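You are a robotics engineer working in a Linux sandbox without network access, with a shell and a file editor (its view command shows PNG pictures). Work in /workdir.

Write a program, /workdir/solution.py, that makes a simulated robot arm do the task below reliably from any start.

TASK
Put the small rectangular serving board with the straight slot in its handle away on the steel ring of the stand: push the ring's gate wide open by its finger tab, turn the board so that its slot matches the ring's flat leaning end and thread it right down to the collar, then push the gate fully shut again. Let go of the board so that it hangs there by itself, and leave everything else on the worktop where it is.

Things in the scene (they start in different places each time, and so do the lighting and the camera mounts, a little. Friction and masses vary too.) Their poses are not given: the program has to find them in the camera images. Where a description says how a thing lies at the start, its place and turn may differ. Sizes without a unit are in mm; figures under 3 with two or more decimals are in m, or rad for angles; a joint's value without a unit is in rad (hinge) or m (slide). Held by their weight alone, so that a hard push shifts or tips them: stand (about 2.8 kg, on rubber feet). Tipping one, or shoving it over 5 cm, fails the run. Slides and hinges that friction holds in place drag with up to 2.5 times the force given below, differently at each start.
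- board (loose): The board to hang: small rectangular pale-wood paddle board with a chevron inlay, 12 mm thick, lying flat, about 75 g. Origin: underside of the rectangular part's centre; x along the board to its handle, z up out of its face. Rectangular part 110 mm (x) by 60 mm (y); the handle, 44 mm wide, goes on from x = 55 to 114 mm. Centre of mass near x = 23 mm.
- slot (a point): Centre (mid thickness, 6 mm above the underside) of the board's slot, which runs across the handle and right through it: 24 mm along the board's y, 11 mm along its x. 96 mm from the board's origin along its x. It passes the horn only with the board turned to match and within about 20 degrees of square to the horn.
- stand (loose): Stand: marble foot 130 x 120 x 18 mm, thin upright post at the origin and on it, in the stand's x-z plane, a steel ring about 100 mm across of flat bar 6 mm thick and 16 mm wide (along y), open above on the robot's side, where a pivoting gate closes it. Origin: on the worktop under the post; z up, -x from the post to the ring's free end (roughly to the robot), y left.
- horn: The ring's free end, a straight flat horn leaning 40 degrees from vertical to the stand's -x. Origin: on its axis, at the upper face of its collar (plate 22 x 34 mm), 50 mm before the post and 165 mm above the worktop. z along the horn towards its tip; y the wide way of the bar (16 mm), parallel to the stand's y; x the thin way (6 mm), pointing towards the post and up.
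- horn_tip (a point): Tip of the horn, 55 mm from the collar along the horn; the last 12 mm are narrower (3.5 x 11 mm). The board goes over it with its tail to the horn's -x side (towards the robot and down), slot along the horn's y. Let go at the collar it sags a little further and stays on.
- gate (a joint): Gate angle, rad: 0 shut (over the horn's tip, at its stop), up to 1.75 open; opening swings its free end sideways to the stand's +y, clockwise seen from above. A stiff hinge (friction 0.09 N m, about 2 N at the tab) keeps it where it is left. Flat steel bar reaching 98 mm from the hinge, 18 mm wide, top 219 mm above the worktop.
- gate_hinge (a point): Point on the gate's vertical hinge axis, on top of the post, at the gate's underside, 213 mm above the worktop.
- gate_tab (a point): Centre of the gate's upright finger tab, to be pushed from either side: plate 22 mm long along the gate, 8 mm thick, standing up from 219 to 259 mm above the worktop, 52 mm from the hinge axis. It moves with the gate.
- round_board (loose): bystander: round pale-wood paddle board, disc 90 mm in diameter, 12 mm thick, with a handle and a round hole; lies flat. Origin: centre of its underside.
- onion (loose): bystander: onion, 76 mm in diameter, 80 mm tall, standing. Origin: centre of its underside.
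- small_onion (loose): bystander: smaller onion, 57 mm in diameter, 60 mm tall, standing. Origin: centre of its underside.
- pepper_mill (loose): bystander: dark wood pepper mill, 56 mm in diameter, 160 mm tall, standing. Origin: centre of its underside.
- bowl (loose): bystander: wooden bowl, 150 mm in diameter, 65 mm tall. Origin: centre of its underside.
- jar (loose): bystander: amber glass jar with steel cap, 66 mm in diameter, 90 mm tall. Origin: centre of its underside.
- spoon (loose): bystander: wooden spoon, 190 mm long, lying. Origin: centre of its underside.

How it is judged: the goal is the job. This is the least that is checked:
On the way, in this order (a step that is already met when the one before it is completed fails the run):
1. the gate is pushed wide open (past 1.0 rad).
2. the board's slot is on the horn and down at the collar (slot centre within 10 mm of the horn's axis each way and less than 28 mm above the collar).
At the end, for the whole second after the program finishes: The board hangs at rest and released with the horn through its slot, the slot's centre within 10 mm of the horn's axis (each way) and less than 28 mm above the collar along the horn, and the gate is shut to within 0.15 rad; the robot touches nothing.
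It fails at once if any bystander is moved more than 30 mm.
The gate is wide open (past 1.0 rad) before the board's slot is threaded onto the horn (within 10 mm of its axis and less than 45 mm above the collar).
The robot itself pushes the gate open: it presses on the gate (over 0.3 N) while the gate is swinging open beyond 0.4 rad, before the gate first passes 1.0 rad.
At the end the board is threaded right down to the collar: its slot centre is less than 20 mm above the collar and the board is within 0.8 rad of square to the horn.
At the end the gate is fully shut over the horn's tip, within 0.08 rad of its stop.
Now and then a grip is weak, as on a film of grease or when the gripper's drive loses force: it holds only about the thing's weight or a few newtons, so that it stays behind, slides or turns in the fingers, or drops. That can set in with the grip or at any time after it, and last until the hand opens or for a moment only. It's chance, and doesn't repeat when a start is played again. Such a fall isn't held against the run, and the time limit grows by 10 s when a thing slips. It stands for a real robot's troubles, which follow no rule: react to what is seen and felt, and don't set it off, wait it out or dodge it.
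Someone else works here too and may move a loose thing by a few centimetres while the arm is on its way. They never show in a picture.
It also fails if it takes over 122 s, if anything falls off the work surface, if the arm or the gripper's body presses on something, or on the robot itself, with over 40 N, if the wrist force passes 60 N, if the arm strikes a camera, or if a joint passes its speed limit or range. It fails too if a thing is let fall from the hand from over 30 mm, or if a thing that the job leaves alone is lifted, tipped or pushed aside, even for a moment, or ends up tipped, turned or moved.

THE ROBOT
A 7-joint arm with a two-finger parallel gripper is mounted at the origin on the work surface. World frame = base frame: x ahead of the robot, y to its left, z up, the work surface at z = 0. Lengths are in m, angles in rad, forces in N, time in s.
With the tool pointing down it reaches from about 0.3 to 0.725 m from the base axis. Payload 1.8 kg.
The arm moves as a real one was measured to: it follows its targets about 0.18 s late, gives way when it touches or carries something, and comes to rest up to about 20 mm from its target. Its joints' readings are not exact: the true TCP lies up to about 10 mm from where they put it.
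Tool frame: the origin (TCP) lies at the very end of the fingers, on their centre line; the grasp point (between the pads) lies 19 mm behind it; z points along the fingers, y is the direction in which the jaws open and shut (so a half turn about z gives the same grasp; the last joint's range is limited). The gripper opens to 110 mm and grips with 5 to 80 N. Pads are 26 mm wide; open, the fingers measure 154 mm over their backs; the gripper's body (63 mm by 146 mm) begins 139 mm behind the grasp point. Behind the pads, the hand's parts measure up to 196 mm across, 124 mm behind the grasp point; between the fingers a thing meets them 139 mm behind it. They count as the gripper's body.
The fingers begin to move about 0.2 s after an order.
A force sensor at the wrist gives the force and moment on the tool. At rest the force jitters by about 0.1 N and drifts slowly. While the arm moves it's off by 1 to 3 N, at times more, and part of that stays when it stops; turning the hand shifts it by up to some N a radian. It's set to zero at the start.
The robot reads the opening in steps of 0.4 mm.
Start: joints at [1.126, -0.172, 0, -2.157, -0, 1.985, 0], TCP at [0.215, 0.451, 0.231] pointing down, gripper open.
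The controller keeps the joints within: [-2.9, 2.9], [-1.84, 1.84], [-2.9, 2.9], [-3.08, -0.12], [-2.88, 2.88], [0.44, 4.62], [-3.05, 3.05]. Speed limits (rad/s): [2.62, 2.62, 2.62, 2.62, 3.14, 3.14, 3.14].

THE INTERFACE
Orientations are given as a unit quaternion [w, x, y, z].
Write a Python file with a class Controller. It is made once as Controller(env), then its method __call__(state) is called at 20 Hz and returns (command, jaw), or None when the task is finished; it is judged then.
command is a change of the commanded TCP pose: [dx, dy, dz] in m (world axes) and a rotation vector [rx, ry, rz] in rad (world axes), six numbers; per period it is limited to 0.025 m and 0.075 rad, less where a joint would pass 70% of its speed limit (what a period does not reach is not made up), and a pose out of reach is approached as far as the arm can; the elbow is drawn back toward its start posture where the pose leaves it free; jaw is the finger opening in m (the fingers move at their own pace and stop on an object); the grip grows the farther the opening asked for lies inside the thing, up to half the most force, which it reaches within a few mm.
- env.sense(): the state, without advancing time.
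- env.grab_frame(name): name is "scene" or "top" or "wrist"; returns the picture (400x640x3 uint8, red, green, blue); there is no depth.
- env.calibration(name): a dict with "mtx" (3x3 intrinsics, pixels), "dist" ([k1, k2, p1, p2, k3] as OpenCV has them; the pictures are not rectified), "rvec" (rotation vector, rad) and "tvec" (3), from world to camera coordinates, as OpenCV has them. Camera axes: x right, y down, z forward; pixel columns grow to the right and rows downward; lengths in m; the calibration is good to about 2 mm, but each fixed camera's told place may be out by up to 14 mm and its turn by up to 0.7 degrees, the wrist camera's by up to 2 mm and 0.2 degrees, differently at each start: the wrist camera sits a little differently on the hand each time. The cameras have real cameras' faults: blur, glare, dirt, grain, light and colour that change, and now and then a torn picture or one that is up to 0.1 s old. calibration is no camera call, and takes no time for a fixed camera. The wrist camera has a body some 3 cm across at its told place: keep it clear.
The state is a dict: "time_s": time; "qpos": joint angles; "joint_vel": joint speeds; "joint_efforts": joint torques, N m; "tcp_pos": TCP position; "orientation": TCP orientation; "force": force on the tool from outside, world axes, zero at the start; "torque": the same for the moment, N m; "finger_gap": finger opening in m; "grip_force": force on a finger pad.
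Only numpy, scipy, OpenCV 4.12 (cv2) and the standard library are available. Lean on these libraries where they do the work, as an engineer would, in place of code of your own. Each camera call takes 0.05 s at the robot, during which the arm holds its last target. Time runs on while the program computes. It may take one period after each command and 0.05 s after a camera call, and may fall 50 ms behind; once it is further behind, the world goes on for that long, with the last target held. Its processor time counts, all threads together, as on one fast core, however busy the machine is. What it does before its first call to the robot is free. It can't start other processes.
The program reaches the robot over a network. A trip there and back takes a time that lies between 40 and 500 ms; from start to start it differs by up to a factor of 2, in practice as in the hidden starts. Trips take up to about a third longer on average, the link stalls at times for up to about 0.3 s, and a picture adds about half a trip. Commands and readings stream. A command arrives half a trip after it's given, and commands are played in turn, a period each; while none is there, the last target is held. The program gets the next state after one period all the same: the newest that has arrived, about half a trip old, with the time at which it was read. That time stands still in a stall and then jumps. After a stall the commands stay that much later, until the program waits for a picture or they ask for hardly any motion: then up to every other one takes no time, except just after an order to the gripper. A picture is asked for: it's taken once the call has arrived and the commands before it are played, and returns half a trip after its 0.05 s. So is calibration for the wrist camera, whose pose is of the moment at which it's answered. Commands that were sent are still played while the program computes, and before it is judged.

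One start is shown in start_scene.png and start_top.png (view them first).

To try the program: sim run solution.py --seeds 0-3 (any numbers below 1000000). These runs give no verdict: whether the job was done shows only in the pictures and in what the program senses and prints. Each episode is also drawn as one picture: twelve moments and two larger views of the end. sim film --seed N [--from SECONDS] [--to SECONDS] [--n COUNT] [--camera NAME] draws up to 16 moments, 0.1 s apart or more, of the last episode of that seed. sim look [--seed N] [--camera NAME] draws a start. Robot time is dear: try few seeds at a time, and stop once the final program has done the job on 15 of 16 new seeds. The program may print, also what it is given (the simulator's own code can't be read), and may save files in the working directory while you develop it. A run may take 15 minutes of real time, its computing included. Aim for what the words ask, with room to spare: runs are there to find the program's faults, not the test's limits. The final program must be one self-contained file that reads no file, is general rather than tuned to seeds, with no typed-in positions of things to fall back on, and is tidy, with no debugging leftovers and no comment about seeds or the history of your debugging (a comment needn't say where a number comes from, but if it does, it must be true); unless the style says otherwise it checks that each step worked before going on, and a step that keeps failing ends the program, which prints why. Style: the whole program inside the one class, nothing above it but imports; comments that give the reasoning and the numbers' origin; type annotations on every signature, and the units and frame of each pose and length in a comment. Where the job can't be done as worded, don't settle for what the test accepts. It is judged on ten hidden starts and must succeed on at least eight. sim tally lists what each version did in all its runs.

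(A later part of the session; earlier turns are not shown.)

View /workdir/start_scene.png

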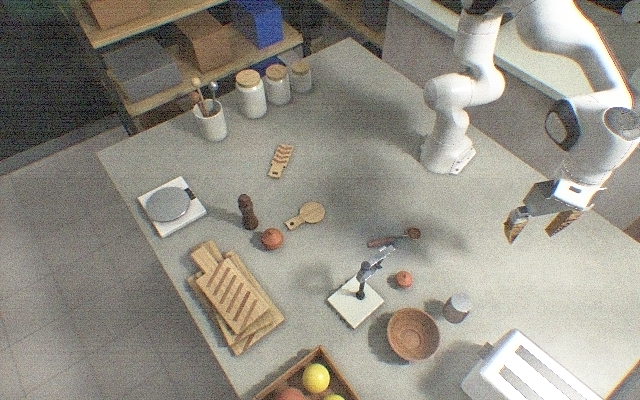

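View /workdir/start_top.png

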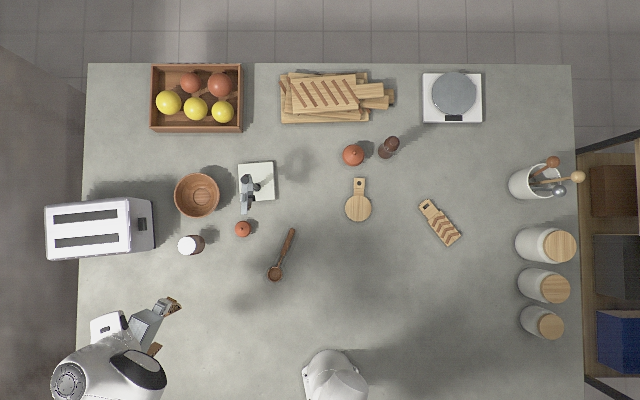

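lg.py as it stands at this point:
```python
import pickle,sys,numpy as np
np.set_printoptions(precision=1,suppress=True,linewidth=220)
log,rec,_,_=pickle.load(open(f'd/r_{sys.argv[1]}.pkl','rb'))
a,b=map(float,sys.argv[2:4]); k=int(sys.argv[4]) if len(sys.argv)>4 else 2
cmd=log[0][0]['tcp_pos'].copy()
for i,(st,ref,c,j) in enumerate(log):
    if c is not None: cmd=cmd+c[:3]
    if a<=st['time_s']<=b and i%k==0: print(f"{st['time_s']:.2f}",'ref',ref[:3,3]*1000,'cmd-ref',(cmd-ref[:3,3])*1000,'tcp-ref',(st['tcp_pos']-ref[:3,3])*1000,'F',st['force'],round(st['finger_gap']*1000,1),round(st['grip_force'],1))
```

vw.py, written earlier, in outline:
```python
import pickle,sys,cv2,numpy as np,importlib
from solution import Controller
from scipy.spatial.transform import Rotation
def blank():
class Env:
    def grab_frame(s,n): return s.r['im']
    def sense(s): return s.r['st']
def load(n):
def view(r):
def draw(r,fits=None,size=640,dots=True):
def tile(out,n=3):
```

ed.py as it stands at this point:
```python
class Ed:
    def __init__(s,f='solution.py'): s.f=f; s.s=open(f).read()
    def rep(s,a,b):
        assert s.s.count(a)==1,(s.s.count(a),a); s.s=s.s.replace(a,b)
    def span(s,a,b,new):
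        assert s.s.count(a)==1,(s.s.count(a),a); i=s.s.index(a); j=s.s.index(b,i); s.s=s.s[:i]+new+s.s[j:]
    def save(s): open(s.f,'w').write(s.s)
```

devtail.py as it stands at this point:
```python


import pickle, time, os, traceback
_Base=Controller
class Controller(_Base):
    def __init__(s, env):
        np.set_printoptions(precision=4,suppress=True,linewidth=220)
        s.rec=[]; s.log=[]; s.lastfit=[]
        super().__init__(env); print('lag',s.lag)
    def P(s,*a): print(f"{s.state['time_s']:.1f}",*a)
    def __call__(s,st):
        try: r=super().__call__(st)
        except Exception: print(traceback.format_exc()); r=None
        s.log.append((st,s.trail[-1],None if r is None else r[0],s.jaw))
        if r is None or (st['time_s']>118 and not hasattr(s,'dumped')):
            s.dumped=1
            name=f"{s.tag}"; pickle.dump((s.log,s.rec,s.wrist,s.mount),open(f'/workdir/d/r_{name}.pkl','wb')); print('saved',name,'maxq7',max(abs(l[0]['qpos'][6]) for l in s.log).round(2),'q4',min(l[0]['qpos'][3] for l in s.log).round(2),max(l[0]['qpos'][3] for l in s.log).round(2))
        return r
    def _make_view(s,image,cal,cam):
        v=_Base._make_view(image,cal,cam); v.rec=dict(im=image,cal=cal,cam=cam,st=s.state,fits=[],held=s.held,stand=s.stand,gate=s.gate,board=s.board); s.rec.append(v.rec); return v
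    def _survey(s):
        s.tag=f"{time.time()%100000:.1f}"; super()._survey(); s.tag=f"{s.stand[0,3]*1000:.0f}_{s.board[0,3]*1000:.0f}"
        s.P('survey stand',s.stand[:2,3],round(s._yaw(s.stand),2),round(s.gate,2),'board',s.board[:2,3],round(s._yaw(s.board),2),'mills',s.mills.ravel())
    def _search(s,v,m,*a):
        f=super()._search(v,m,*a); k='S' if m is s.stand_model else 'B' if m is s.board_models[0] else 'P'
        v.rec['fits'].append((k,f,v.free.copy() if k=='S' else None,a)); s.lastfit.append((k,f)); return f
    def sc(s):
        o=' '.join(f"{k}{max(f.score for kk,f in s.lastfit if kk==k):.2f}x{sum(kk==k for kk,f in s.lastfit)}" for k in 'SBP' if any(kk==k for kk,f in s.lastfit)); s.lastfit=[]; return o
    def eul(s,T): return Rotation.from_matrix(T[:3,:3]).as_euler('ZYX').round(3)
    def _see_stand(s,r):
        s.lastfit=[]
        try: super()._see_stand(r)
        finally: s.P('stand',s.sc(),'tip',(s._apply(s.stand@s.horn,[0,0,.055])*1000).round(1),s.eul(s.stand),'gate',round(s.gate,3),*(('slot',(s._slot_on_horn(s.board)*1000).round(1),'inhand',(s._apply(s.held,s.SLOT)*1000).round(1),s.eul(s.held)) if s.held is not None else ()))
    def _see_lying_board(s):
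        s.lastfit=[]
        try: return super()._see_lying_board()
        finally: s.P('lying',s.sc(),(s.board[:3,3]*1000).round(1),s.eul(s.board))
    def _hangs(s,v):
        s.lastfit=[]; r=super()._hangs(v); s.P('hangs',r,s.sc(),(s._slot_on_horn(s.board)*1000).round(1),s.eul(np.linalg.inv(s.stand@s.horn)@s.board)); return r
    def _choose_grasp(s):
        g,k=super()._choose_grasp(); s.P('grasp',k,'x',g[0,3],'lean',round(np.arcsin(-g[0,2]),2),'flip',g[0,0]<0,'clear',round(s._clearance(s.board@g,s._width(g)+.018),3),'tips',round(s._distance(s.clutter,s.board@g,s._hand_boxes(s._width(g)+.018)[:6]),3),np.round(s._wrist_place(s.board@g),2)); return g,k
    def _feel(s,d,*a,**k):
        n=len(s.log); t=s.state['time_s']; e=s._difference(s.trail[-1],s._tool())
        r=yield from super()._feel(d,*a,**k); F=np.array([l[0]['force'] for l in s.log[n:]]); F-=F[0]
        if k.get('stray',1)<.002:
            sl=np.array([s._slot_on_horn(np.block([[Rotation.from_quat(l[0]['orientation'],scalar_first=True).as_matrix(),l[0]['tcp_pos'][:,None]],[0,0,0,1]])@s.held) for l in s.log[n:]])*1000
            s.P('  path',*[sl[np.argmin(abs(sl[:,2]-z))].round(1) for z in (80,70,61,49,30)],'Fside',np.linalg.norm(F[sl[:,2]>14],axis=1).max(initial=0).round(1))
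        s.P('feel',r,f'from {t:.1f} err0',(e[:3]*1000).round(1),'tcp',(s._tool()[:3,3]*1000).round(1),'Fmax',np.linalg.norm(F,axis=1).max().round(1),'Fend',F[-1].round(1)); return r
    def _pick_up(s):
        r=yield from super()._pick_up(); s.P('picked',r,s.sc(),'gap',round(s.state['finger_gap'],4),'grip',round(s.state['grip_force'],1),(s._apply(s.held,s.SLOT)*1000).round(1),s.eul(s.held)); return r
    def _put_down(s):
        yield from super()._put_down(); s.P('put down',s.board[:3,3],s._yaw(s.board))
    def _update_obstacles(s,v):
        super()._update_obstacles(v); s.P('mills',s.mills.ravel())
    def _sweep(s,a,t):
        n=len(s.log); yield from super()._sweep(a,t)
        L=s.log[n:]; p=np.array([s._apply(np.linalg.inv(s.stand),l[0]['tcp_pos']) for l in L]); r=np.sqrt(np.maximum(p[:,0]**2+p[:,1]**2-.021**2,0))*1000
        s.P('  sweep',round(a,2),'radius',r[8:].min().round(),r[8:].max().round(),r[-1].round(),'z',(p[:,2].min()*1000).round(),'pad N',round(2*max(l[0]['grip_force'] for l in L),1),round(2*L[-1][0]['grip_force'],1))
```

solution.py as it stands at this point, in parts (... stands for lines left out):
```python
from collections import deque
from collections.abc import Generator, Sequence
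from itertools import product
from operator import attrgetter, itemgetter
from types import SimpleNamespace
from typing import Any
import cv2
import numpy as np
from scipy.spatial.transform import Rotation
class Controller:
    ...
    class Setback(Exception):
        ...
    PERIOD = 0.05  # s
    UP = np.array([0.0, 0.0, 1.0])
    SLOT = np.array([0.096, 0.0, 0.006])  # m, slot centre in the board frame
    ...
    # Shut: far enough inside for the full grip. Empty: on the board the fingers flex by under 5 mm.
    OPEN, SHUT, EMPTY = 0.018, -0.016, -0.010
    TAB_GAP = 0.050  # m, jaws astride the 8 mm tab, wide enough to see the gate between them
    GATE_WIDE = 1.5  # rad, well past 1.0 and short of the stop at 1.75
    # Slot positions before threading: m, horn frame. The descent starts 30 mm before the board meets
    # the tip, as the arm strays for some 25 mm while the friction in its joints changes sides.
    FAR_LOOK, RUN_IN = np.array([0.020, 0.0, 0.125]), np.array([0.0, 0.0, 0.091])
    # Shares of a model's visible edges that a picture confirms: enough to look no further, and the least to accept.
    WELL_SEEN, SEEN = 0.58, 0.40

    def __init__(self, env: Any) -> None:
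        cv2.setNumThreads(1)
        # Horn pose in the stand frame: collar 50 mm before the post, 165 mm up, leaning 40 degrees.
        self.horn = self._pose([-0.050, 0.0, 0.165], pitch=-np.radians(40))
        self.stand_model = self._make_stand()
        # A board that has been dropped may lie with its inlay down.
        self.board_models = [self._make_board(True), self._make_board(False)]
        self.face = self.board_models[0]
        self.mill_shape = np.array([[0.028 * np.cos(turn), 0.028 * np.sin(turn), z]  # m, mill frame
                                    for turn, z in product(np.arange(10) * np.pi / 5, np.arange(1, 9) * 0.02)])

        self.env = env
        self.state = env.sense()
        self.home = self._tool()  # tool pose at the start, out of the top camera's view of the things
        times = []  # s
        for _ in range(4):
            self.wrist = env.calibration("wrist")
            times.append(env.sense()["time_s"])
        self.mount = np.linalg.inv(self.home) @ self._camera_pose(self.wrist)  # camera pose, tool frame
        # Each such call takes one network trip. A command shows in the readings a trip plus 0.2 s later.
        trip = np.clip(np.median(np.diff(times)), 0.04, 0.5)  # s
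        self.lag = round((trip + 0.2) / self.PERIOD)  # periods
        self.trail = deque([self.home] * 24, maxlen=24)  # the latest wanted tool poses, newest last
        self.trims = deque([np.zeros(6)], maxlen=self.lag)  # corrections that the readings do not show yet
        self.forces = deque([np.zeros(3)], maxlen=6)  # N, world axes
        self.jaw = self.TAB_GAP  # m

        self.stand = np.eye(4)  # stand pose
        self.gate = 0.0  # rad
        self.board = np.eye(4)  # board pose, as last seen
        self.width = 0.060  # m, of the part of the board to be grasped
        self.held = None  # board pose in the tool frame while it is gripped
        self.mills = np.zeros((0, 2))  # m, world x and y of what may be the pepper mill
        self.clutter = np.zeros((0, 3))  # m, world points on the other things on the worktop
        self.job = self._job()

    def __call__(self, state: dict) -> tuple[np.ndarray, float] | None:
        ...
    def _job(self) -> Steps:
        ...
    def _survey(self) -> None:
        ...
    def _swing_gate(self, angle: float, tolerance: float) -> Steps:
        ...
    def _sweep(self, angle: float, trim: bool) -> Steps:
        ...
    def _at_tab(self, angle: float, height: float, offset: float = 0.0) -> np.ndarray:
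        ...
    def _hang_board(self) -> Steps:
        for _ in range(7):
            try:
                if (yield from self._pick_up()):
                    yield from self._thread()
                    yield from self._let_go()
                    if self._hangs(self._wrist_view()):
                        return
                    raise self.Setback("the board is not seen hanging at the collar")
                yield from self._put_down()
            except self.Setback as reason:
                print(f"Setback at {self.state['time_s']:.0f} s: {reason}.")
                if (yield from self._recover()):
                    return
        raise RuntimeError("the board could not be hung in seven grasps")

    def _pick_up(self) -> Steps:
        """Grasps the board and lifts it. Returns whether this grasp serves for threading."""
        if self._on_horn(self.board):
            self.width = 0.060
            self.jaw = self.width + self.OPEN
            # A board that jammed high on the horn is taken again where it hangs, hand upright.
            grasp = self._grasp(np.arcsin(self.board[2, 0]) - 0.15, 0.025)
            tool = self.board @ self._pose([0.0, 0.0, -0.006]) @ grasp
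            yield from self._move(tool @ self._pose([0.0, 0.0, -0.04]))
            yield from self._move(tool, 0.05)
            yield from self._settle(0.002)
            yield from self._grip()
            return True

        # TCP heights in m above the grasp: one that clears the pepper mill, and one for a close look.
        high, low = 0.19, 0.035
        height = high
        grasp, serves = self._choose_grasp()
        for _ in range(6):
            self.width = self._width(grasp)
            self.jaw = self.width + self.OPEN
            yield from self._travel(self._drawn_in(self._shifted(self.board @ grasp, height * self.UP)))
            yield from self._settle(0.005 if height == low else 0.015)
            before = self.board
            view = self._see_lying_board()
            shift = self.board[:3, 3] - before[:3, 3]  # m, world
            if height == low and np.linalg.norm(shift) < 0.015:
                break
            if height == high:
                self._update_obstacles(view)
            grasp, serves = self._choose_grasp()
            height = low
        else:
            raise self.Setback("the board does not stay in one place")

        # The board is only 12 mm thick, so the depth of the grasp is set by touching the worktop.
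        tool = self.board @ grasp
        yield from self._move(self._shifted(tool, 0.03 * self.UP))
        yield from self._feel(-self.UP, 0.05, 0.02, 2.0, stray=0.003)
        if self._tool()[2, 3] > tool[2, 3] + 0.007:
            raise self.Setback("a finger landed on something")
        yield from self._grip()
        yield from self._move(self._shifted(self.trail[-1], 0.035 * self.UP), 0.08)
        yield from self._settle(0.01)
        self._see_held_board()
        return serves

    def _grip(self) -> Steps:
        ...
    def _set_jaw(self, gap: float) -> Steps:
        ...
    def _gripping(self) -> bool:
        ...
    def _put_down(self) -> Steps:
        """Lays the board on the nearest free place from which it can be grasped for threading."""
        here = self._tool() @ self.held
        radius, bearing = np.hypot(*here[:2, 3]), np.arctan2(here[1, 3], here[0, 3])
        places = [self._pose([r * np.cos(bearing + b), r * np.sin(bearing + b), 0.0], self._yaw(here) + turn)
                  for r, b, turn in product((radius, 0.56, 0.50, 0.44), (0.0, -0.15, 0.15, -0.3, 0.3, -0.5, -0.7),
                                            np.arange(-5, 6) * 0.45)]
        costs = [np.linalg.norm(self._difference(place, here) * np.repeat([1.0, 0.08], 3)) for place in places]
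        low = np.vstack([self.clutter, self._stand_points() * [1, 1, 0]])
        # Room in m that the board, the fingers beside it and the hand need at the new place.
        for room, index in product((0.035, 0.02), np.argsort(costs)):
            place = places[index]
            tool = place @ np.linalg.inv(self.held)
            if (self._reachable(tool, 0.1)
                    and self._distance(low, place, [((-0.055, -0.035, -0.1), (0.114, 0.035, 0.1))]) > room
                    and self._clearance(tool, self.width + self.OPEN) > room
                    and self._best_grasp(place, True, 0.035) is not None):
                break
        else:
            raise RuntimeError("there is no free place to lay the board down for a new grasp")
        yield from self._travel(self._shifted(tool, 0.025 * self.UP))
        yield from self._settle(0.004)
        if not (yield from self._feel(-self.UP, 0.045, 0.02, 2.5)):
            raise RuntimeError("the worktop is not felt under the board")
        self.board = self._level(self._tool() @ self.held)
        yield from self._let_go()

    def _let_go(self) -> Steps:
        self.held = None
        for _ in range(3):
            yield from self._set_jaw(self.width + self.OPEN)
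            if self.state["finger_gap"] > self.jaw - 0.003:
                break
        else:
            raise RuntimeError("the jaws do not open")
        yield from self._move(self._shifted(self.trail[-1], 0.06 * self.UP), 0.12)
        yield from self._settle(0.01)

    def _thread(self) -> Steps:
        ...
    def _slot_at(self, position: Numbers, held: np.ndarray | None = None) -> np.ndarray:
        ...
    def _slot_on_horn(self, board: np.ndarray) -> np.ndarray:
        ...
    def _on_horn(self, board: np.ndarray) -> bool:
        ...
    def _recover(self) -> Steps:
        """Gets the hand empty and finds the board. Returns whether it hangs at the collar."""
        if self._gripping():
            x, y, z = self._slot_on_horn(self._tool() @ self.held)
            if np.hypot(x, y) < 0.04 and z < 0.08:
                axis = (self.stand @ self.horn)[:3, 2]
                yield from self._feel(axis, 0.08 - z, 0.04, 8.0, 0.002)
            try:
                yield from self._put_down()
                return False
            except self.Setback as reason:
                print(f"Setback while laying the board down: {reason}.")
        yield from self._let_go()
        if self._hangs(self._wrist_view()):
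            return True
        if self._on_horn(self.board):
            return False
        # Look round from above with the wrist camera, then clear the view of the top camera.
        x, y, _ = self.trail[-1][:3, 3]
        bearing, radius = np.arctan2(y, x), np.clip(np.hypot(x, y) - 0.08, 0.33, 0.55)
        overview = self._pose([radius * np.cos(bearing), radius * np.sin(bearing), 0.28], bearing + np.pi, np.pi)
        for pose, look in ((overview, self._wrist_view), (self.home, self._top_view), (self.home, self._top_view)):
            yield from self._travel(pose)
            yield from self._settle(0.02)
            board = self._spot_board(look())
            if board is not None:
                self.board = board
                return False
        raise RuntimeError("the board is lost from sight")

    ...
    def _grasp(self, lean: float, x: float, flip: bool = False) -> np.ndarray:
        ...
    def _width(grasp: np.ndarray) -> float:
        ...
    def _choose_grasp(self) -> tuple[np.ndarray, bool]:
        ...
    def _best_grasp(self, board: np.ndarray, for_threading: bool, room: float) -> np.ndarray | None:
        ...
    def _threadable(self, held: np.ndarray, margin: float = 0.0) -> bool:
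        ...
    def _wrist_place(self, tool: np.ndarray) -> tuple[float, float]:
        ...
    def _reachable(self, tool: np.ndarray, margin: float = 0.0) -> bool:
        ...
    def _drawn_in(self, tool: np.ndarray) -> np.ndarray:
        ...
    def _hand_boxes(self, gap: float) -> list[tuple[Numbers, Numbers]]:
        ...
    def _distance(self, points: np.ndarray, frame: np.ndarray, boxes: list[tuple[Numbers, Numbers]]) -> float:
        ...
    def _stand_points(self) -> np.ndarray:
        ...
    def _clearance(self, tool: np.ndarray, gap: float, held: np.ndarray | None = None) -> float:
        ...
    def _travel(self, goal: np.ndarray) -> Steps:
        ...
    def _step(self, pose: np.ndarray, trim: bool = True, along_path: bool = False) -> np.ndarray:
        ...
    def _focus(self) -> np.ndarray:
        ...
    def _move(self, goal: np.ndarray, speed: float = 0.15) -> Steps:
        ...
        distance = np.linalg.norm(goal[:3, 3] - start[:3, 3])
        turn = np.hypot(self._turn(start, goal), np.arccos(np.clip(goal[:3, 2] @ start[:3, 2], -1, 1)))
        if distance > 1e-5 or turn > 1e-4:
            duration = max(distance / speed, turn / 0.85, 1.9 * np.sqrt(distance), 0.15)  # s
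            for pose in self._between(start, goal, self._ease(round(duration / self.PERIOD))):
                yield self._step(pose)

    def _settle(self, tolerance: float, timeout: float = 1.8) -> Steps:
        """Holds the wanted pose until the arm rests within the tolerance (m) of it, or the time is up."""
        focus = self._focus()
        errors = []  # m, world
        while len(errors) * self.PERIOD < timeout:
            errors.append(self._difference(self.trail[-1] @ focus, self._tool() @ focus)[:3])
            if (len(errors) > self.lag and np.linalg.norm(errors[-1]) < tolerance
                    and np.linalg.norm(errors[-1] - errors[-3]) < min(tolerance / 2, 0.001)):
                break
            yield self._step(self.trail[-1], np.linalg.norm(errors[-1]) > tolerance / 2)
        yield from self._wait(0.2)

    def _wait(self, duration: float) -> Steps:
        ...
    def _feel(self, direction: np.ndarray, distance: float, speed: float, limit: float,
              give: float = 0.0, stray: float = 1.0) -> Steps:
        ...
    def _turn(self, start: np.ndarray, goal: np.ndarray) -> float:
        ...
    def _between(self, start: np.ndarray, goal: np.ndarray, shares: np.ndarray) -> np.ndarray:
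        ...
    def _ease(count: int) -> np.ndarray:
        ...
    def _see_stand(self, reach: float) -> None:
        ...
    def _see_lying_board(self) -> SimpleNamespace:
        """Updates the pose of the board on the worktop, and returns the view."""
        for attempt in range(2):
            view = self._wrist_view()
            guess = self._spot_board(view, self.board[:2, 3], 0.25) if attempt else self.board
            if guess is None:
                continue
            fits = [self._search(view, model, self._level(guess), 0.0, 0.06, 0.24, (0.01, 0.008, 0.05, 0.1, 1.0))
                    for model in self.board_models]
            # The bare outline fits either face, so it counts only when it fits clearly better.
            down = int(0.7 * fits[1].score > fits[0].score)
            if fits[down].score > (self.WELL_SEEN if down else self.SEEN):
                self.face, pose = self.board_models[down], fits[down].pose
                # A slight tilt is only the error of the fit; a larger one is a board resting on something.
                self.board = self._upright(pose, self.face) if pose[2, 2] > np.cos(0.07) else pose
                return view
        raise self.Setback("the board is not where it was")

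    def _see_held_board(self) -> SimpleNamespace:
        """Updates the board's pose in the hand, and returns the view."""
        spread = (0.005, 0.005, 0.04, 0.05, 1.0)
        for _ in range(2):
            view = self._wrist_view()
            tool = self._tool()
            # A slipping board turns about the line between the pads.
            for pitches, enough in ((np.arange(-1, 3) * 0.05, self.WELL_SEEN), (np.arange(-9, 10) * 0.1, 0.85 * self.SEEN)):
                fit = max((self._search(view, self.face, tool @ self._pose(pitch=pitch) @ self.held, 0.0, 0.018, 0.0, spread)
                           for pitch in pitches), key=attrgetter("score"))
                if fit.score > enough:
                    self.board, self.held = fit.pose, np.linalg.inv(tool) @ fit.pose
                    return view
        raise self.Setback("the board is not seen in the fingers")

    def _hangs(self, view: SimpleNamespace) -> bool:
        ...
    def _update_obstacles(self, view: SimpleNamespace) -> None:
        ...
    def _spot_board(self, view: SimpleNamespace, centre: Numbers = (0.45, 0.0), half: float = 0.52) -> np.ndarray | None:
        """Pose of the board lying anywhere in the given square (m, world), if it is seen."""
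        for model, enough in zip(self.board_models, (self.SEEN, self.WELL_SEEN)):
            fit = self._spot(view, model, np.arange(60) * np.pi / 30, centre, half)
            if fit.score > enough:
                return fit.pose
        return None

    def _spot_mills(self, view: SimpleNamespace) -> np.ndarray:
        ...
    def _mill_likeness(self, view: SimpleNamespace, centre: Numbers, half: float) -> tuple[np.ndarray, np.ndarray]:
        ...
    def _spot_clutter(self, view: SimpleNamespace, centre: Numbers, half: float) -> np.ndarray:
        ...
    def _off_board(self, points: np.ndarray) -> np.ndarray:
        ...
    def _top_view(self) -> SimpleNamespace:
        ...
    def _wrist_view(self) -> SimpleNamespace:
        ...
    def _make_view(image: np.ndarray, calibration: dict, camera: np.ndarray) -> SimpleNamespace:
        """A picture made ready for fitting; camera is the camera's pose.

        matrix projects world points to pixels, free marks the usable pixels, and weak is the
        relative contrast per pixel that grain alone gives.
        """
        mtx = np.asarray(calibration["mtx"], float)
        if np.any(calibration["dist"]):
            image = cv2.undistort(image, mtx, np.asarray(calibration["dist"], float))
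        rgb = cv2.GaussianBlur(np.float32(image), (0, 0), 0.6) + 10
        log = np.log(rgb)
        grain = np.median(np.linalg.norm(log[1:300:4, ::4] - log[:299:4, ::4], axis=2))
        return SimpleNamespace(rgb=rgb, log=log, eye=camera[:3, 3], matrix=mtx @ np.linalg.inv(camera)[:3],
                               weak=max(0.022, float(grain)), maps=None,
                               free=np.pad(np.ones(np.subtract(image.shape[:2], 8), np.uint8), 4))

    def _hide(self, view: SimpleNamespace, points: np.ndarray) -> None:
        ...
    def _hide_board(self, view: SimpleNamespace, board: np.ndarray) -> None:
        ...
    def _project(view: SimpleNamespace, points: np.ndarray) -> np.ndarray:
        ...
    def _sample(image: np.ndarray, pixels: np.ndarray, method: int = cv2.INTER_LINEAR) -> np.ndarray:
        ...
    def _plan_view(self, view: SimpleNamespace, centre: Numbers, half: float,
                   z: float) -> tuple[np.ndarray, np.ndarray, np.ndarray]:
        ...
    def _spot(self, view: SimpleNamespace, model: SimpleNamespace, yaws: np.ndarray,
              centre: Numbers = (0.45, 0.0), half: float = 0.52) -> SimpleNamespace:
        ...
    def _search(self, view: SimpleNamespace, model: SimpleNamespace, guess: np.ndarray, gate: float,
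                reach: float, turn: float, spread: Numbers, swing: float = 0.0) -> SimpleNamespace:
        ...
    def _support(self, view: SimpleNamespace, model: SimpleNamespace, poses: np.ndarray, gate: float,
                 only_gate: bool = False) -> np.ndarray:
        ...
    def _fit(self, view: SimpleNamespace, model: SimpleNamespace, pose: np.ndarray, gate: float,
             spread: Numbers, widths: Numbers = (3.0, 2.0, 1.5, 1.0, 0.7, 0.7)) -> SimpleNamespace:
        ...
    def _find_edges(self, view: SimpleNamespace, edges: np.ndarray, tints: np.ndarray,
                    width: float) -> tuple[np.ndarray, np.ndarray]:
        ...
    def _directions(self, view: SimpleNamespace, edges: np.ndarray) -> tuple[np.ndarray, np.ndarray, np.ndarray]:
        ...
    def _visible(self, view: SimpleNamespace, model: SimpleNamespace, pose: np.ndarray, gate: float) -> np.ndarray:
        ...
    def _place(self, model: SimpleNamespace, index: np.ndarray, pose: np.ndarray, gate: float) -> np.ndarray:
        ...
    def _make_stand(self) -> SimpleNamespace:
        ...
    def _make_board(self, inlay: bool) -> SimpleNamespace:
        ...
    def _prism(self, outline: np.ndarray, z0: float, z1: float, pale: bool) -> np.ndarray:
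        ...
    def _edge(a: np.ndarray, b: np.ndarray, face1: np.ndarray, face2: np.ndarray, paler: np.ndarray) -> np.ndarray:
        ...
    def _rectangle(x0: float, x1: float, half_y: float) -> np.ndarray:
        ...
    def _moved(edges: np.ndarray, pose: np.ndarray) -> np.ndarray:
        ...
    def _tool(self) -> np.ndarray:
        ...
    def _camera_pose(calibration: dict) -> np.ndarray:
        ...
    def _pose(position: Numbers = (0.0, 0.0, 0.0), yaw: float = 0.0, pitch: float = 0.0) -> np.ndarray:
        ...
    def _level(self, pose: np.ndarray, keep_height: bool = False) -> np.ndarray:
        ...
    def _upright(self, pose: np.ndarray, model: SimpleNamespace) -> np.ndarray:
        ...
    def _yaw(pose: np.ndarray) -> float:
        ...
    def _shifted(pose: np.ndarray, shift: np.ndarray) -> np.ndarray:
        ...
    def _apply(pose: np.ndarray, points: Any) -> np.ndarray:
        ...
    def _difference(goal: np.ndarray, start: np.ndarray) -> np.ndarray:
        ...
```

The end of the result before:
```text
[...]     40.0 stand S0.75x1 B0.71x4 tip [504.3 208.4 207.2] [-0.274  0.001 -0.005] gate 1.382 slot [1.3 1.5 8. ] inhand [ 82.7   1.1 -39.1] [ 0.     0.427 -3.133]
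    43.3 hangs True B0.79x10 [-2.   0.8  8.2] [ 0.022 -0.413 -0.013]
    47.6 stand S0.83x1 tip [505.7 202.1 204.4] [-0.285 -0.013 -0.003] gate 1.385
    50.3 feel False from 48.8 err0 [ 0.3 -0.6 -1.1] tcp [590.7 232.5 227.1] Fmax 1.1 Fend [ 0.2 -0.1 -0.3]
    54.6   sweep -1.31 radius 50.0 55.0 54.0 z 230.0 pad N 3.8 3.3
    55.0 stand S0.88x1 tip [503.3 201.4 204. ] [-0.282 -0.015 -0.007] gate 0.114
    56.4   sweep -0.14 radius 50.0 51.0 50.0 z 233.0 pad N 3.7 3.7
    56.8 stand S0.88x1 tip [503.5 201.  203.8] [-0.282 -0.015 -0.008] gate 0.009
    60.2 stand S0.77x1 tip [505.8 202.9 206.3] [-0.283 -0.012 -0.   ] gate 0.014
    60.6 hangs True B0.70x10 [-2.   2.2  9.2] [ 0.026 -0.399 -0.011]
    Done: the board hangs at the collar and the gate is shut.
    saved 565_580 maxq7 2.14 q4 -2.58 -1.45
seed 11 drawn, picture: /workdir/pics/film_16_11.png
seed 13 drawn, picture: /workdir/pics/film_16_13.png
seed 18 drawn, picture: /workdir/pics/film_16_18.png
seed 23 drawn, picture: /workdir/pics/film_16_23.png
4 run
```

```bash
cd /workdir; python3 lg.py 607_640 26 30.5 2; python3 vw.py 607_640 23.7 41.1 77.8 509_644 69.8 88.6 66.4; sim film --seed 23 --from 24 --to 32 --n 12 --camera wrist
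```

View /workdir/m.png

```text
26.02 ref [ 665.4 -310.6   -8.4] cmd-ref [ 2.2 -5.1  2.4] tcp-ref [-2.4  1.2 15.4] F [-0.2  0.6  0.1] 78.1 0.0
26.12 ref [ 665.4 -310.6  -10.4] cmd-ref [ 2.7 -5.3  2.3] tcp-ref [-2.6  1.2 16. ] F [-0.4 -0.   0.1] 78.1 0.0
26.22 ref [ 665.4 -310.6  -12.4] cmd-ref [ 3.2 -5.5  2.3] tcp-ref [-2.5  1.1 16.4] F [-0.6  0.5  0.3] 78.1 0.0
26.32 ref [ 665.4 -310.6  -14.4] cmd-ref [ 3.6 -5.6  2.2] tcp-ref [-2.5  1.  16.2] F [-0.   0.4  0.5] 78.1 0.1
26.43 ref [ 665.4 -310.6   -1.4] cmd-ref [ 3.8 -5.7  2.2] tcp-ref [-2.4  1.   2. ] F [-1.   0.3  3.7] 78.1 2.1
26.50 ref [ 665.4 -310.6   -1.4] cmd-ref [ 3.8 -5.7  2.2] tcp-ref [-2.4  1.   2. ] F [-1.2  0.5  3.9] 78.1 2.0
26.62 ref [ 665.4 -310.6   -1.4] cmd-ref [ 3.8 -5.7  2.2] tcp-ref [-2.4  1.   2. ] F [-1.   0.6  4.3] 78.1 2.0
26.73 ref [ 665.4 -310.6   -1.4] cmd-ref [ 3.8 -5.7  2.2] tcp-ref [-2.4  1.   1.8] F [-1.   0.6  5.1] 78.1 2.4
26.82 ref [ 665.4 -310.6   -1.4] cmd-ref [ 3.8 -5.7  2.2] tcp-ref [-2.4  1.   1.6] F [-1.2  0.7  6.1] 78.1 3.0
26.92 ref [ 665.4 -310.6   -1.4] cmd-ref [ 3.8 -5.7  2.2] tcp-ref [-1.8  0.7  2.3] F [-1.7  1.4  3.1] 78.1 1.4
27.00 ref [ 665.4 -310.6   -1.4] cmd-ref [ 3.8 -5.7  2.2] tcp-ref [-1.3  0.4  2.8] F [-1.3  1.   1. ] 78.1 0.4
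27.12 ref [ 665.4 -310.6   -1.4] cmd-ref [ 3.8 -5.7  2.2] tcp-ref [-1.3  0.4  2.8] F [-1.   1.3  1.1] 78.1 0.5
27.23 ref [ 665.4 -310.6   -1.4] cmd-ref [ 3.8 -5.7  2.2] tcp-ref [-1.3  0.4  2.8] F [-1.1  1.   0.9] 78.1 0.5
27.32 ref [ 665.4 -310.6   -1.4] cmd-ref [ 3.8 -5.7  2.2] tcp-ref [-1.3  0.4  2.8] F [-0.8  1.   1.1] 78.1 0.5
27.43 ref [ 665.4 -310.6   -1.4] cmd-ref [ 3.8 -5.7  2.2] tcp-ref [-1.3  0.4  2.8] F [-0.8  1.   0.8] 78.1 0.5
27.52 ref [ 665.4 -310.6   -1.4] cmd-ref [ 3.8 -5.7  2.2] tcp-ref [-1.3  0.4  2.8] F [-0.6  0.8  0.6] 76.3 0.5
27.62 ref [ 665.4 -310.6   -1.4] cmd-ref [ 3.8 -5.7  2.2] tcp-ref [-1.3  0.4  2.8] F [-0.7  0.8  0.7] 57.3 40.2
27.73 ref [ 665.4 -310.6   -1.4] cmd-ref [ 3.8 -5.7  2.2] tcp-ref [-1.3  0.4  2.8] F [-0.6  0.8  0.5] 57.3 40.2
27.81 ref [ 665.4 -310.6   -1.4] cmd-ref [ 3.8 -5.7  2.2] tcp-ref [-1.3  0.4  2.8] F [-0.5  0.6  0.6] 57.3 40.2
27.91 ref [ 665.4 -310.6   -0.3] cmd-ref [ 4.1 -5.8  2.2] tcp-ref [-1.3  0.4  1.8] F [-0.8  0.8  0.3] 57.3 40.2
28.02 ref [ 665.4 -310.6    7.4] cmd-ref [ 4.6 -6.   1.4] tcp-ref [-1.3  0.4 -5.9] F [-0.4  0.7  0.5] 56.9 22.3
28.12 ref [ 665.4 -310.6   19.1] cmd-ref [ 5.  -6.1  0.2] tcp-ref [ -1.3   0.4 -17.7] F [-0.6  0.9  0.4] 58.8 6.4
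28.23 ref [ 665.4 -310.6   29.5] cmd-ref [ 5.2 -6.1 -0.5] tcp-ref [ -1.3   0.4 -28.1] F [-0.6  1.   0.3] 58.8 6.2
28.32 ref [ 665.4 -310.6   33.6] cmd-ref [ 5.3 -6.2 -0.5] tcp-ref [ -1.3   0.4 -32.2] F [-0.4  0.7  0.1] 58.8 6.2
28.42 ref [ 665.4 -310.6   33.6] cmd-ref [ 5.3 -6.2 -0.5] tcp-ref [ -1.2   0.3 -32.1] F [-0.6  0.7  0. ] 58.8 6.2
28.52 ref [ 665.4 -310.6   33.6] cmd-ref [ 5.2 -6.1 -0.5] tcp-ref [ -0.3  -0.2 -31.1] F [-0.7  0.6 -1.5] 58.8 6.2
28.62 ref [ 665.4 -310.6   33.6] cmd-ref [ 5.2 -6.1 -0.5] tcp-ref [  2.6  -1.8 -28. ] F [-0.9  0.2 -1.3] 58.4 6.2
28.71 ref [ 665.4 -310.6   33.6] cmd-ref [ 2.1 -4.3 -0.5] tcp-ref [  6.   -3.6 -22.3] F [-0.5 -0.1 -1.3] 54.8 5.9
28.82 ref [ 665.4 -310.6   33.6] cmd-ref [ 2.1 -4.3 -0.5] tcp-ref [  8.5  -5.  -12.9] F [-0.5  0.2  0.7] 44.9 0.0
28.93 ref [ 665.4 -310.6   33.6] cmd-ref [ 2.1 -4.3 -0.5] tcp-ref [ 9.6 -5.6 -7.1] F [-0.5  0.2  0.8] 44.2 0.0
29.02 ref [ 665.4 -310.6   33.6] cmd-ref [ 2.1 -4.3 -0.5] tcp-ref [ 9.8 -5.7 -5. ] F [-0.3  0.6  0.5] 44.2 0.0
29.12 ref [ 665.4 -310.6   33.6] cmd-ref [ 2.1 -4.3 -0.5] tcp-ref [ 9.6 -5.5 -5. ] F [-0.3  0.5  0.2] 44.2 0.0
29.23 ref [ 665.4 -310.6   33.6] cmd-ref [ 2.1 -4.3 -0.5] tcp-ref [ 9.5 -5.4 -5.1] F [ 0.1  0.4 -0.1] 44.2 0.0
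29.31 ref [ 665.4 -310.6   33.6] cmd-ref [ 2.1 -4.3 -0.5] tcp-ref [ 9.4 -5.4 -5.2] F [-0.2  0.8  0.1] 44.2 0.0
29.43 ref [ 665.4 -310.6   33.6] cmd-ref [ 2.1 -4.3 -0.5] tcp-ref [ 9.3 -5.3 -5.3] F [-0.1  0.6  0.4] 70.8 0.0
29.52 ref [ 665.4 -310.6   33.6] cmd-ref [ 2.1 -4.3 -0.5] tcp-ref [ 9.3 -5.3 -5.3] F [-0.2  0.2  0.4] 77.0 0.0
29.60 ref [ 665.4 -310.6   33.6] cmd-ref [ 2.1 -4.3 -0.5] tcp-ref [ 9.3 -5.3 -5.3] F [-0.1  0.4  0. ] 77.7 0.0
29.72 ref [ 665.4 -310.6   33.6] cmd-ref [ 2.1 -4.3 -0.5] tcp-ref [ 9.3 -5.3 -5.3] F [-0.1  0.5  0.3] 78.1 0.0
29.82 ref [ 665.4 -310.6   35.1] cmd-ref [-0.  -3.1 -0.5] tcp-ref [ 9.3 -5.3 -6.8] F [0.1 0.4 0.3] 78.1 0.0
29.92 ref [ 665.4 -310.6   46. ] cmd-ref [-3.  -1.4 -0.5] tcp-ref [  9.3  -5.3 -17.7] F [-0.2  0.5  0. ] 78.1 0.0
30.02 ref [ 665.4 -310.6   63.6] cmd-ref [-4.9 -0.3  1.4] tcp-ref [  9.3  -5.3 -35.3] F [-0.3  0.3  0.1] 78.1 0.0
30.12 ref [ 665.4 -310.6   81.2] cmd-ref [-6.1  0.3  3.5] tcp-ref [  9.3  -5.3 -53. ] F [0.  0.5 0.1] 78.1 0.0
30.23 ref [ 665.4 -310.6   92.1] cmd-ref [-6.8  0.8  3.7] tcp-ref [  9.3  -5.3 -63.9] F [-0.2  0.5  0.1] 78.1 0.0
30.31 ref [ 665.4 -310.6   93.6] cmd-ref [-8.2  1.6  3.7] tcp-ref [  9.2  -5.2 -65.4] F [-0.   0.5 -0.1] 78.1 0.0
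30.43 ref [ 665.4 -310.6   93.6] cmd-ref [-8.2  1.6  3.7] tcp-ref [  8.1  -4.5 -63.1] F [-0.4  0.3 -1.3] 78.1 0.0
picture: /workdir/pics/part_0_23.png
```

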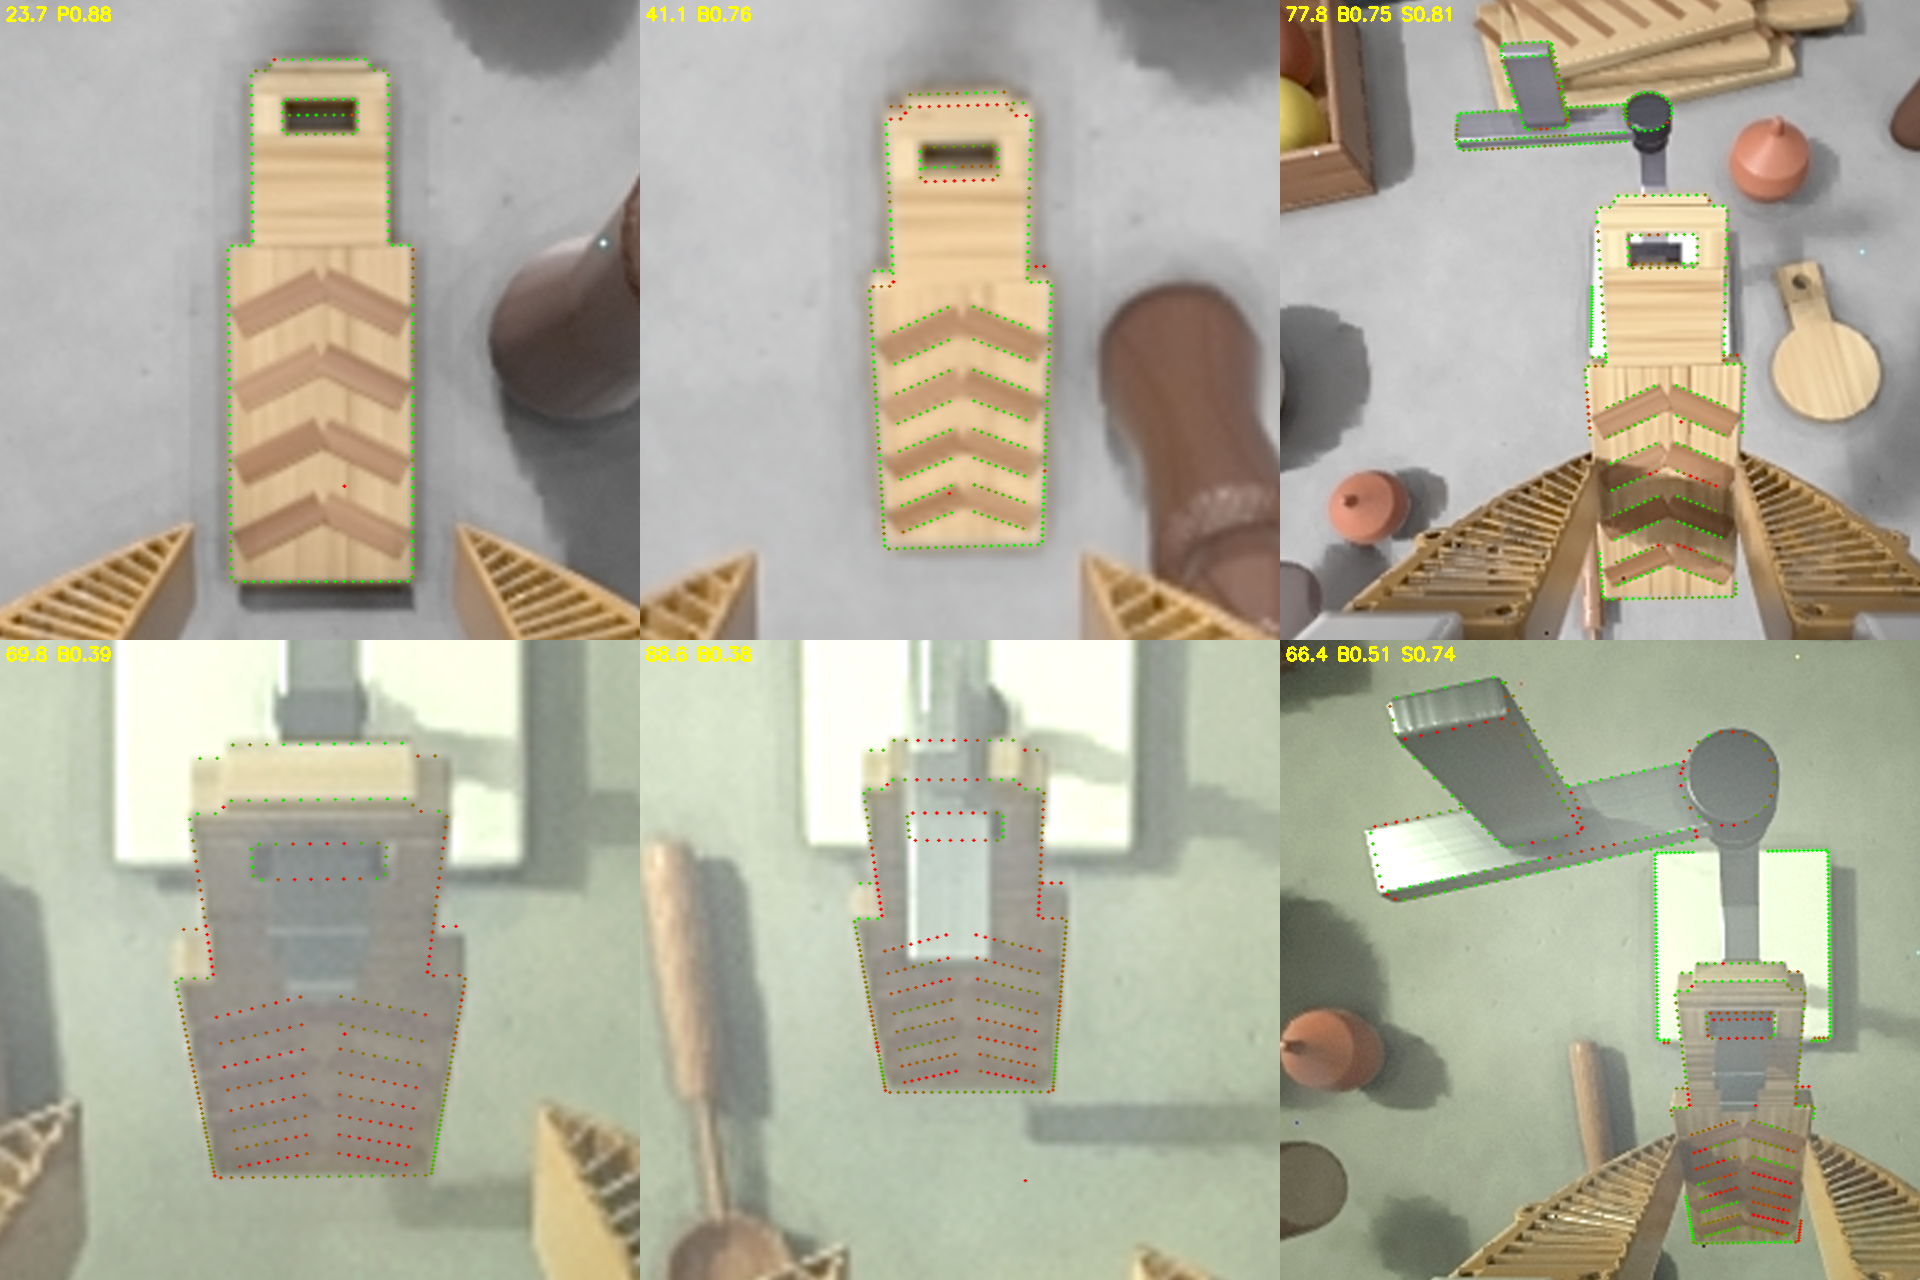

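```bash
cd /workdir; cat > t8.py <<'E'
from vw import *
import glob
from itertools import product
names=[f[4:-4] for f in glob.glob('d/r_*.pkl')]
def hang(v,stand,dy=0):
    horn=stand@C.horn
    return max(C._search(v,C.board_models[0],horn @ C._pose([-.002, dy, z], pitch=-sag) @ C._pose(-C.SLOT),0,.006,0,(0.002, 0.002, 0.05, 0.05, 1.0)).score for z, sag in product((0.008, 0.015, 0.023, 0.031, 0.04), (0.3, 0.42)))
for n in names:
    rec=load(n); H=[r for r in rec if sum(f[0]=='B' for f in r['fits'])in(9,10) and r['held'] is None and max(f[1].score for f in r['fits'])>.3]
    E=[r for r in rec if r['held'] is not None and any(f[0]=='S' for f in r['fits'])]
    for fl in (.022,.012):
        o=[]
        for r in H[:2]:
            v=view(r); g=np.median(np.linalg.norm(v.log[1:300:4, ::4] - v.log[:299:4, ::4], axis=2)); v.weak=max(fl,g); o.append((round(float(g),3),round(hang(v,r['stand']),2),round(hang(v,r['stand'],.07),2)))
        for r in E[1:2]:
            v=view(r); v.weak=max(fl,np.median(np.linalg.norm(v.log[1:300:4, ::4] - v.log[:299:4, ::4], axis=2))); T=C._tool()
            o.append(('held',*[round(C._search(v,C.board_models[0],T@r['held']@C._pose([dx,0,0]),0,0,0,(0.005, 0.005, 0.04, 0.05, 1.0)).score,2) for dx in (0,.0243,.012)]))
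        print(n,fl,str(o).replace('np.float64',''))
E
python3 t8.py
```

```text
493_562 0.022 [(0.012, (0.83), (0.17)), (0.013, (0.84), (0.2)), ('held', (0.76), (0.53), (0.6))]
493_562 0.012 [(0.012, (0.82), (0.21)), (0.013, (0.87), (0.24)), ('held', (0.79), (0.56), (0.64))]
607_640 0.022 [(0.013, (0.75), (0.05)), (0.01, (0.74), (0.05)), ('held', (0.77), (0.48), (0.58))]
607_640 0.012 [(0.013, (0.79), (0.11)), (0.01, (0.79), (0.1)), ('held', (0.81), (0.53), (0.61))]
568_488 0.022 [(0.019, (0.78), (0.18)), (0.017, (0.73), (0.14)), ('held', (0.78), (0.47), (0.5))]
568_488 0.012 [(0.019, (0.8), (0.2)), (0.017, (0.76), (0.16)), ('held', (0.8), (0.49), (0.53))]
608_640 0.022 []
608_640 0.012 []
620_515 0.022 [(0.014, (0.77), (0.25)), (0.011, (0.73), (0.24)), ('held', (0.73), (0.44), (0.57))]
620_515 0.012 [(0.014, (0.81), (0.29)), (0.011, (0.79), (0.29)), ('held', (0.78), (0.5), (0.61))]
537_556 0.022 [(0.02, (0.8), (0.17)), (0.017, (0.2), (0.16)), ('held', (0.81), (0.54), (0.53))]
537_556 0.012 [(0.02, (0.82), (0.18)), (0.017, (0.23), (0.18)), ('held', (0.82), (0.55), (0.55))]
671_605 0.022 [(0.017, (0.73), (0.23)), (0.012, (0.68), (0.21)), ('held', (0.76), (0.55), (0.63))]
671_605 0.012 [(0.017, (0.75), (0.26)), (0.012, (0.76), (0.29)), ('held', (0.78), (0.59), (0.65))]
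518_505 0.022 [(0.01, (0.66), (0.06)), (0.009, (0.67), (0.03)), ('held', (0.72), (0.46), (0.5))]
518_505 0.012 [(0.01, (0.71), (0.1)), (0.009, (0.74), (0.1)), ('held', (0.76), (0.51), (0.59))]
565_580 0.022 [(0.017, (0.79), (0.19)), (0.014, (0.7), (0.18)), ('held', (0.76), (0.54), (0.58))]
565_580 0.012 [(0.017, (0.82), (0.21)), (0.014, (0.74), (0.24)), ('held', (0.79), (0.57), (0.6))]
509_644 0.022 [(0.013, (0.39), (0.16)), (0.013, (0.69), (0.21)), ('held', (0.56), (0.39), (0.33))]
509_644 0.012 [(0.013, (0.54), (0.21)), (0.013, (0.76), (0.24)), ('held', (0.64), (0.46), (0.42))]
```

```bash
cd /workdir; python3 - <<'E'
from ed import Ed
e=Ed()
e.rep("weak=max(0.022, float(grain))","weak=max(0.013, float(grain))")
e.span("    # Shares of a model's visible edges","\n    def __init__",'''    # Least share of a model's visible edges that a picture must confirm. True fits score 0.5 to 0.9 and
    # empty worktop under 0.3. The board's bare outline is less distinctive and has to score more.
    SEEN, OUTLINE_SEEN = 0.40, 0.58
''')
e.rep("(self.WELL_SEEN if down else self.SEEN)","(self.OUTLINE_SEEN if down else self.SEEN)")
e.rep("(self.SEEN, self.WELL_SEEN)","(self.SEEN, self.OUTLINE_SEEN)")
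e.span("            # A slipping board turns about","                if fit.score > enough:\n                    self.board, self.held",'''            # A slipping board turns about the line between the pads. A fit that is one chevron out
            # can score 0.65, so anything less clear than that is settled by a wide search.
            for pitches, reach, enough in ((np.arange(-1, 3) * 0.05, 0.018, 0.68), (np.arange(-9, 10) * 0.1, 0.03, self.SEEN)):
                fit = max((self._search(view, self.face, tool @ self._pose(pitch=pitch) @ self.held, 0.0, reach, 0.0, spread)
                           for pitch in pitches), key=attrgetter("score"))
''')
e.rep("        yield from self._move(self._shifted(self.trail[-1], 0.035 * self.UP), 0.08)\n        yield from self._settle(0.01)\n","        yield from self._rise(0.035, 0.08)\n")
e.rep("        yield from self._move(self._shifted(self.trail[-1], 0.06 * self.UP), 0.12)\n        yield from self._settle(0.01)\n","        yield from self._rise(0.06, 0.12)\n")
e.rep("    def _settle(",'''    def _rise(self, height: float, speed: float) -> Steps:
        """Goes up by the height (m) after a descent, and comes to rest.

        When the friction in the joints changes sides the hand swings some 10 mm away from the
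        base, so it is first drawn in by as much.
        """
        inward = -self.trail[-1][:3, 3] * [1, 1, 0] / np.hypot(*self.trail[-1][:2, 3])
        for share in (0.5, 0.5):
            yield self._step(self._shifted(self.trail[-1], share * (0.008 * inward + 0.006 * self.UP)), False)
        yield from self._move(self._shifted(self.trail[-1], (height - 0.006) * self.UP), speed)
        yield from self._settle(0.015)

    def _settle(''')
e.rep("        height = high\n","        height = low if self.board_near else high\n")
e.rep("        self.width = 0.060  # m, of the part","        self.board_near = False  # whether that was from close by, with the things round it\n        self.width = 0.060  # m, of the part")
e.rep("            if height == high:\n                self._update_obstacles(view)\n","            if height == high:\n                self._update_obstacles(view)\n                self.board_near = True\n")
e.span("        yield from self._let_go()\n        if self._hangs(self._wrist_view()):\n            return True","        # Look round from above",'''        yield from self._let_go()
        view, before = self._wrist_view(), self.board
        if np.linalg.norm(self._slot_on_horn(self._tool())) < 0.35 and self._hangs(view):
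            return True
        if self._on_horn(self.board):
            return False
        board = self._spot_board(view, self._tool()[:2, 3], 0.2)
        self.board_near = board is not None and np.linalg.norm(board[:3, 3] - before[:3, 3]) < 0.06
        if board is not None:
            self.board = board
            return False
''')
e.rep("if np.linalg.norm(self._slot_on_horn(self._tool())) < 0.35 and self._hangs(view):","if np.linalg.norm((self._tool() - self.stand @ self.horn)[:3, 3]) < 0.25 and self._hangs(view):")
e.save()
E
sed -i "s/s.P('picked',r/s.P('picked',r/" devtail.py
cat > go.sh <<'E'
cat solution.py devtail.py > dev.py; sim run dev.py --seeds $1 > last.txt; cat last.txt >> all.txt
if [ -n "$2" ]; then grep -E "^seed [0-9]+:|peaks|Setback|Stopped|Done|weak|saved|path|put down|Error|hangs|picked|Trace" last.txt | cut -c1-210; else cat last.txt; fi
E
sh go.sh 100-105 q
```

```text
seed 100: ran (67.72 s, 2.48 s of it while the program computed)
  peaks (forces smoothed over 0.04 s; joint_speed as a share of its limit): {'wrist_N': 5.76, 'joint_speed': 0.4}
    29.0 picked True B0.82x4 gap 0.0507 grip 40.0 [ 73.7   1.  -24.1] [ 0.003  0.363 -3.135]
    Setback at 44 s: the board has slipped out of the fingers.
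    46.5 hangs True B0.78x10 [-2.  -0.7 13.4] [ 0.014 -0.383 -0.006]
    66.2 hangs True B0.80x10 [-2.   1.2  8.9] [ 0.009 -0.382 -0.011]
    Done: the board hangs at the collar and the gate is shut.
    saved 664_631 maxq7 1.94 q4 -2.52 -1.14
seed 101: ran (65.63 s, 2.92 s of it while the program computed)
  peaks (forces smoothed over 0.04 s; joint_speed as a share of its limit): {'wrist_N': 6.83, 'joint_speed': 0.57}
    29.4 picked True B0.71x4 gap 0.0573 grip 40.0 [ 75.5  -0.1 -26.1] [-0.006  0.334 -3.13 ]
    42.4   path [-0.6 -0.7 80.3] [-1.7 -0.5 70.2] [-2.9 -1.  61.1] [ 0.3 -0.1 49.1] [ 0.2  0.3 30. ] Fside 1.3
    46.1 hangs True B0.69x10 [-2.  -1.7 13.7] [ 0.015 -0.404 -0.002]
    64.1 hangs True B0.67x10 [-2.   0.6  6.3] [ 0.008 -0.435 -0.   ]
    Done: the board hangs at the collar and the gate is shut.
    saved 579_475 maxq7 1.75 q4 -2.84 -1.66
seed 102: ran (63.76 s, 2.8 s of it while the program computed)
  peaks (forces smoothed over 0.04 s; joint_speed as a share of its limit): {'wrist_N': 4.95, 'joint_speed': 0.57}; upsets: ['board was moved 26 mm at 18.2 s']
    28.3 picked True B0.71x4 gap 0.0573 grip 40.0 [ 74.4  -0.3 -25.8] [-0.009  0.348  3.129]
    41.3   path [ 0.7  0.5 79.9] [-0.2 -0.2 69.6] [-0.3 -0.  60.9] [ 0.2  0.1 48.9] [ 0.   0.  30.4] Fside 1.1
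    44.8 hangs True B0.65x10 [-2.   0.   9.4] [ 0.008 -0.391  0.002]
    62.2 hangs True B0.73x10 [-2.   3.   9.4] [ 0.018 -0.375 -0.015]
    Done: the board hangs at the collar and the gate is shut.
    saved 706_512 maxq7 1.84 q4 -2.5 -0.91
seed 103: ran (70.48 s, 3.12 s of it while the program computed)
  peaks (forces smoothed over 0.04 s; joint_speed as a share of its limit): {'wrist_N': 7.06, 'joint_speed': 0.46}; upsets: ['board was moved 18 mm at 17.9 s']
    32.2 picked True B0.84x4 gap 0.0577 grip 40.0 [ 75.4   1.3 -15.4] [ 0.001  0.162 -3.138]
    46.2   path [-3.7 -0.2 79.9] [ 1.   1.3 69.6] [-0.1  0.8 61. ] [ 0.2  0.3 49.2] [ 0.4  0.4 30.2] Fside 1.0
    49.7 hangs False B0.81x10 [-2.  -1.3 21.4] [ 0.004 -0.388 -0.008]
    Setback at 50 s: the board is not seen hanging at the collar.
    52.4 hangs True B0.85x10 [-2.  -3.5 12.3] [ 0.003 -0.377 -0.011]
    68.9 hangs True B0.72x10 [-2.  -0.1  7.1] [ 0.    -0.388  0.012]
    Done: the board hangs at the collar and the gate is shut.
    saved 629_489 maxq7 1.57 q4 -2.92 -1.53
seed 104: ran (61.61 s, 2.27 s of it while the program computed)
  peaks (forces smoothed over 0.04 s; joint_speed as a share of its limit): {'wrist_N': 5.56, 'joint_speed': 0.6}
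    The grip is weak at 24 s.
    27.8 picked True B0.78x4 gap 0.0551 grip 40.0 [ 72.   -0.4 -28.5] [-0.006  0.367  3.133]
    39.9   path [-1.9 -1.2 80. ] [ 0.5  0.4 69.7] [-0.1 -0.1 60.5] [ 0.   0.1 48.7] [-0.   0.  29.8] Fside 1.0
    43.2 hangs True B0.73x10 [-2.   1.5 10.2] [ 0.016 -0.38  -0.011]
    60.0 hangs True B0.73x10 [-2.   4.5 10.6] [ 0.015 -0.38  -0.012]
    Done: the board hangs at the collar and the gate is shut.
    saved 659_491 maxq7 2.01 q4 -2.44 -0.96
seed 105: ran (69.02 s, 2.83 s of it while the program computed)
  peaks (forces smoothed over 0.04 s; joint_speed as a share of its limit): {'wrist_N': 5.11, 'joint_speed': 0.43}; upsets: ['board was moved 29 mm at 19.2 s']
    30.0 picked True B0.81x4 gap 0.0573 grip 40.0 [ 71.4   2.1 -29.1] [ 0.     0.373 -3.133]
    43.6   path [-2.2 -1.3 80. ] [ 1.1  0.2 69.9] [-0.4 -0.2 61.4] [ 0.2  0.1 48.5] [-0.   0.  29.5] Fside 1.2
    47.1 hangs True B0.78x10 [-2.   0.7 11.6] [ 0.005 -0.391  0.004]
    67.5 hangs True B0.78x10 [-2.   3.5 10.4] [ 0.017 -0.382 -0.005]
    Done: the board hangs at the collar and the gate is shut.
    saved 692_524 maxq7 2.1 q4 -2.43 -0.53
```

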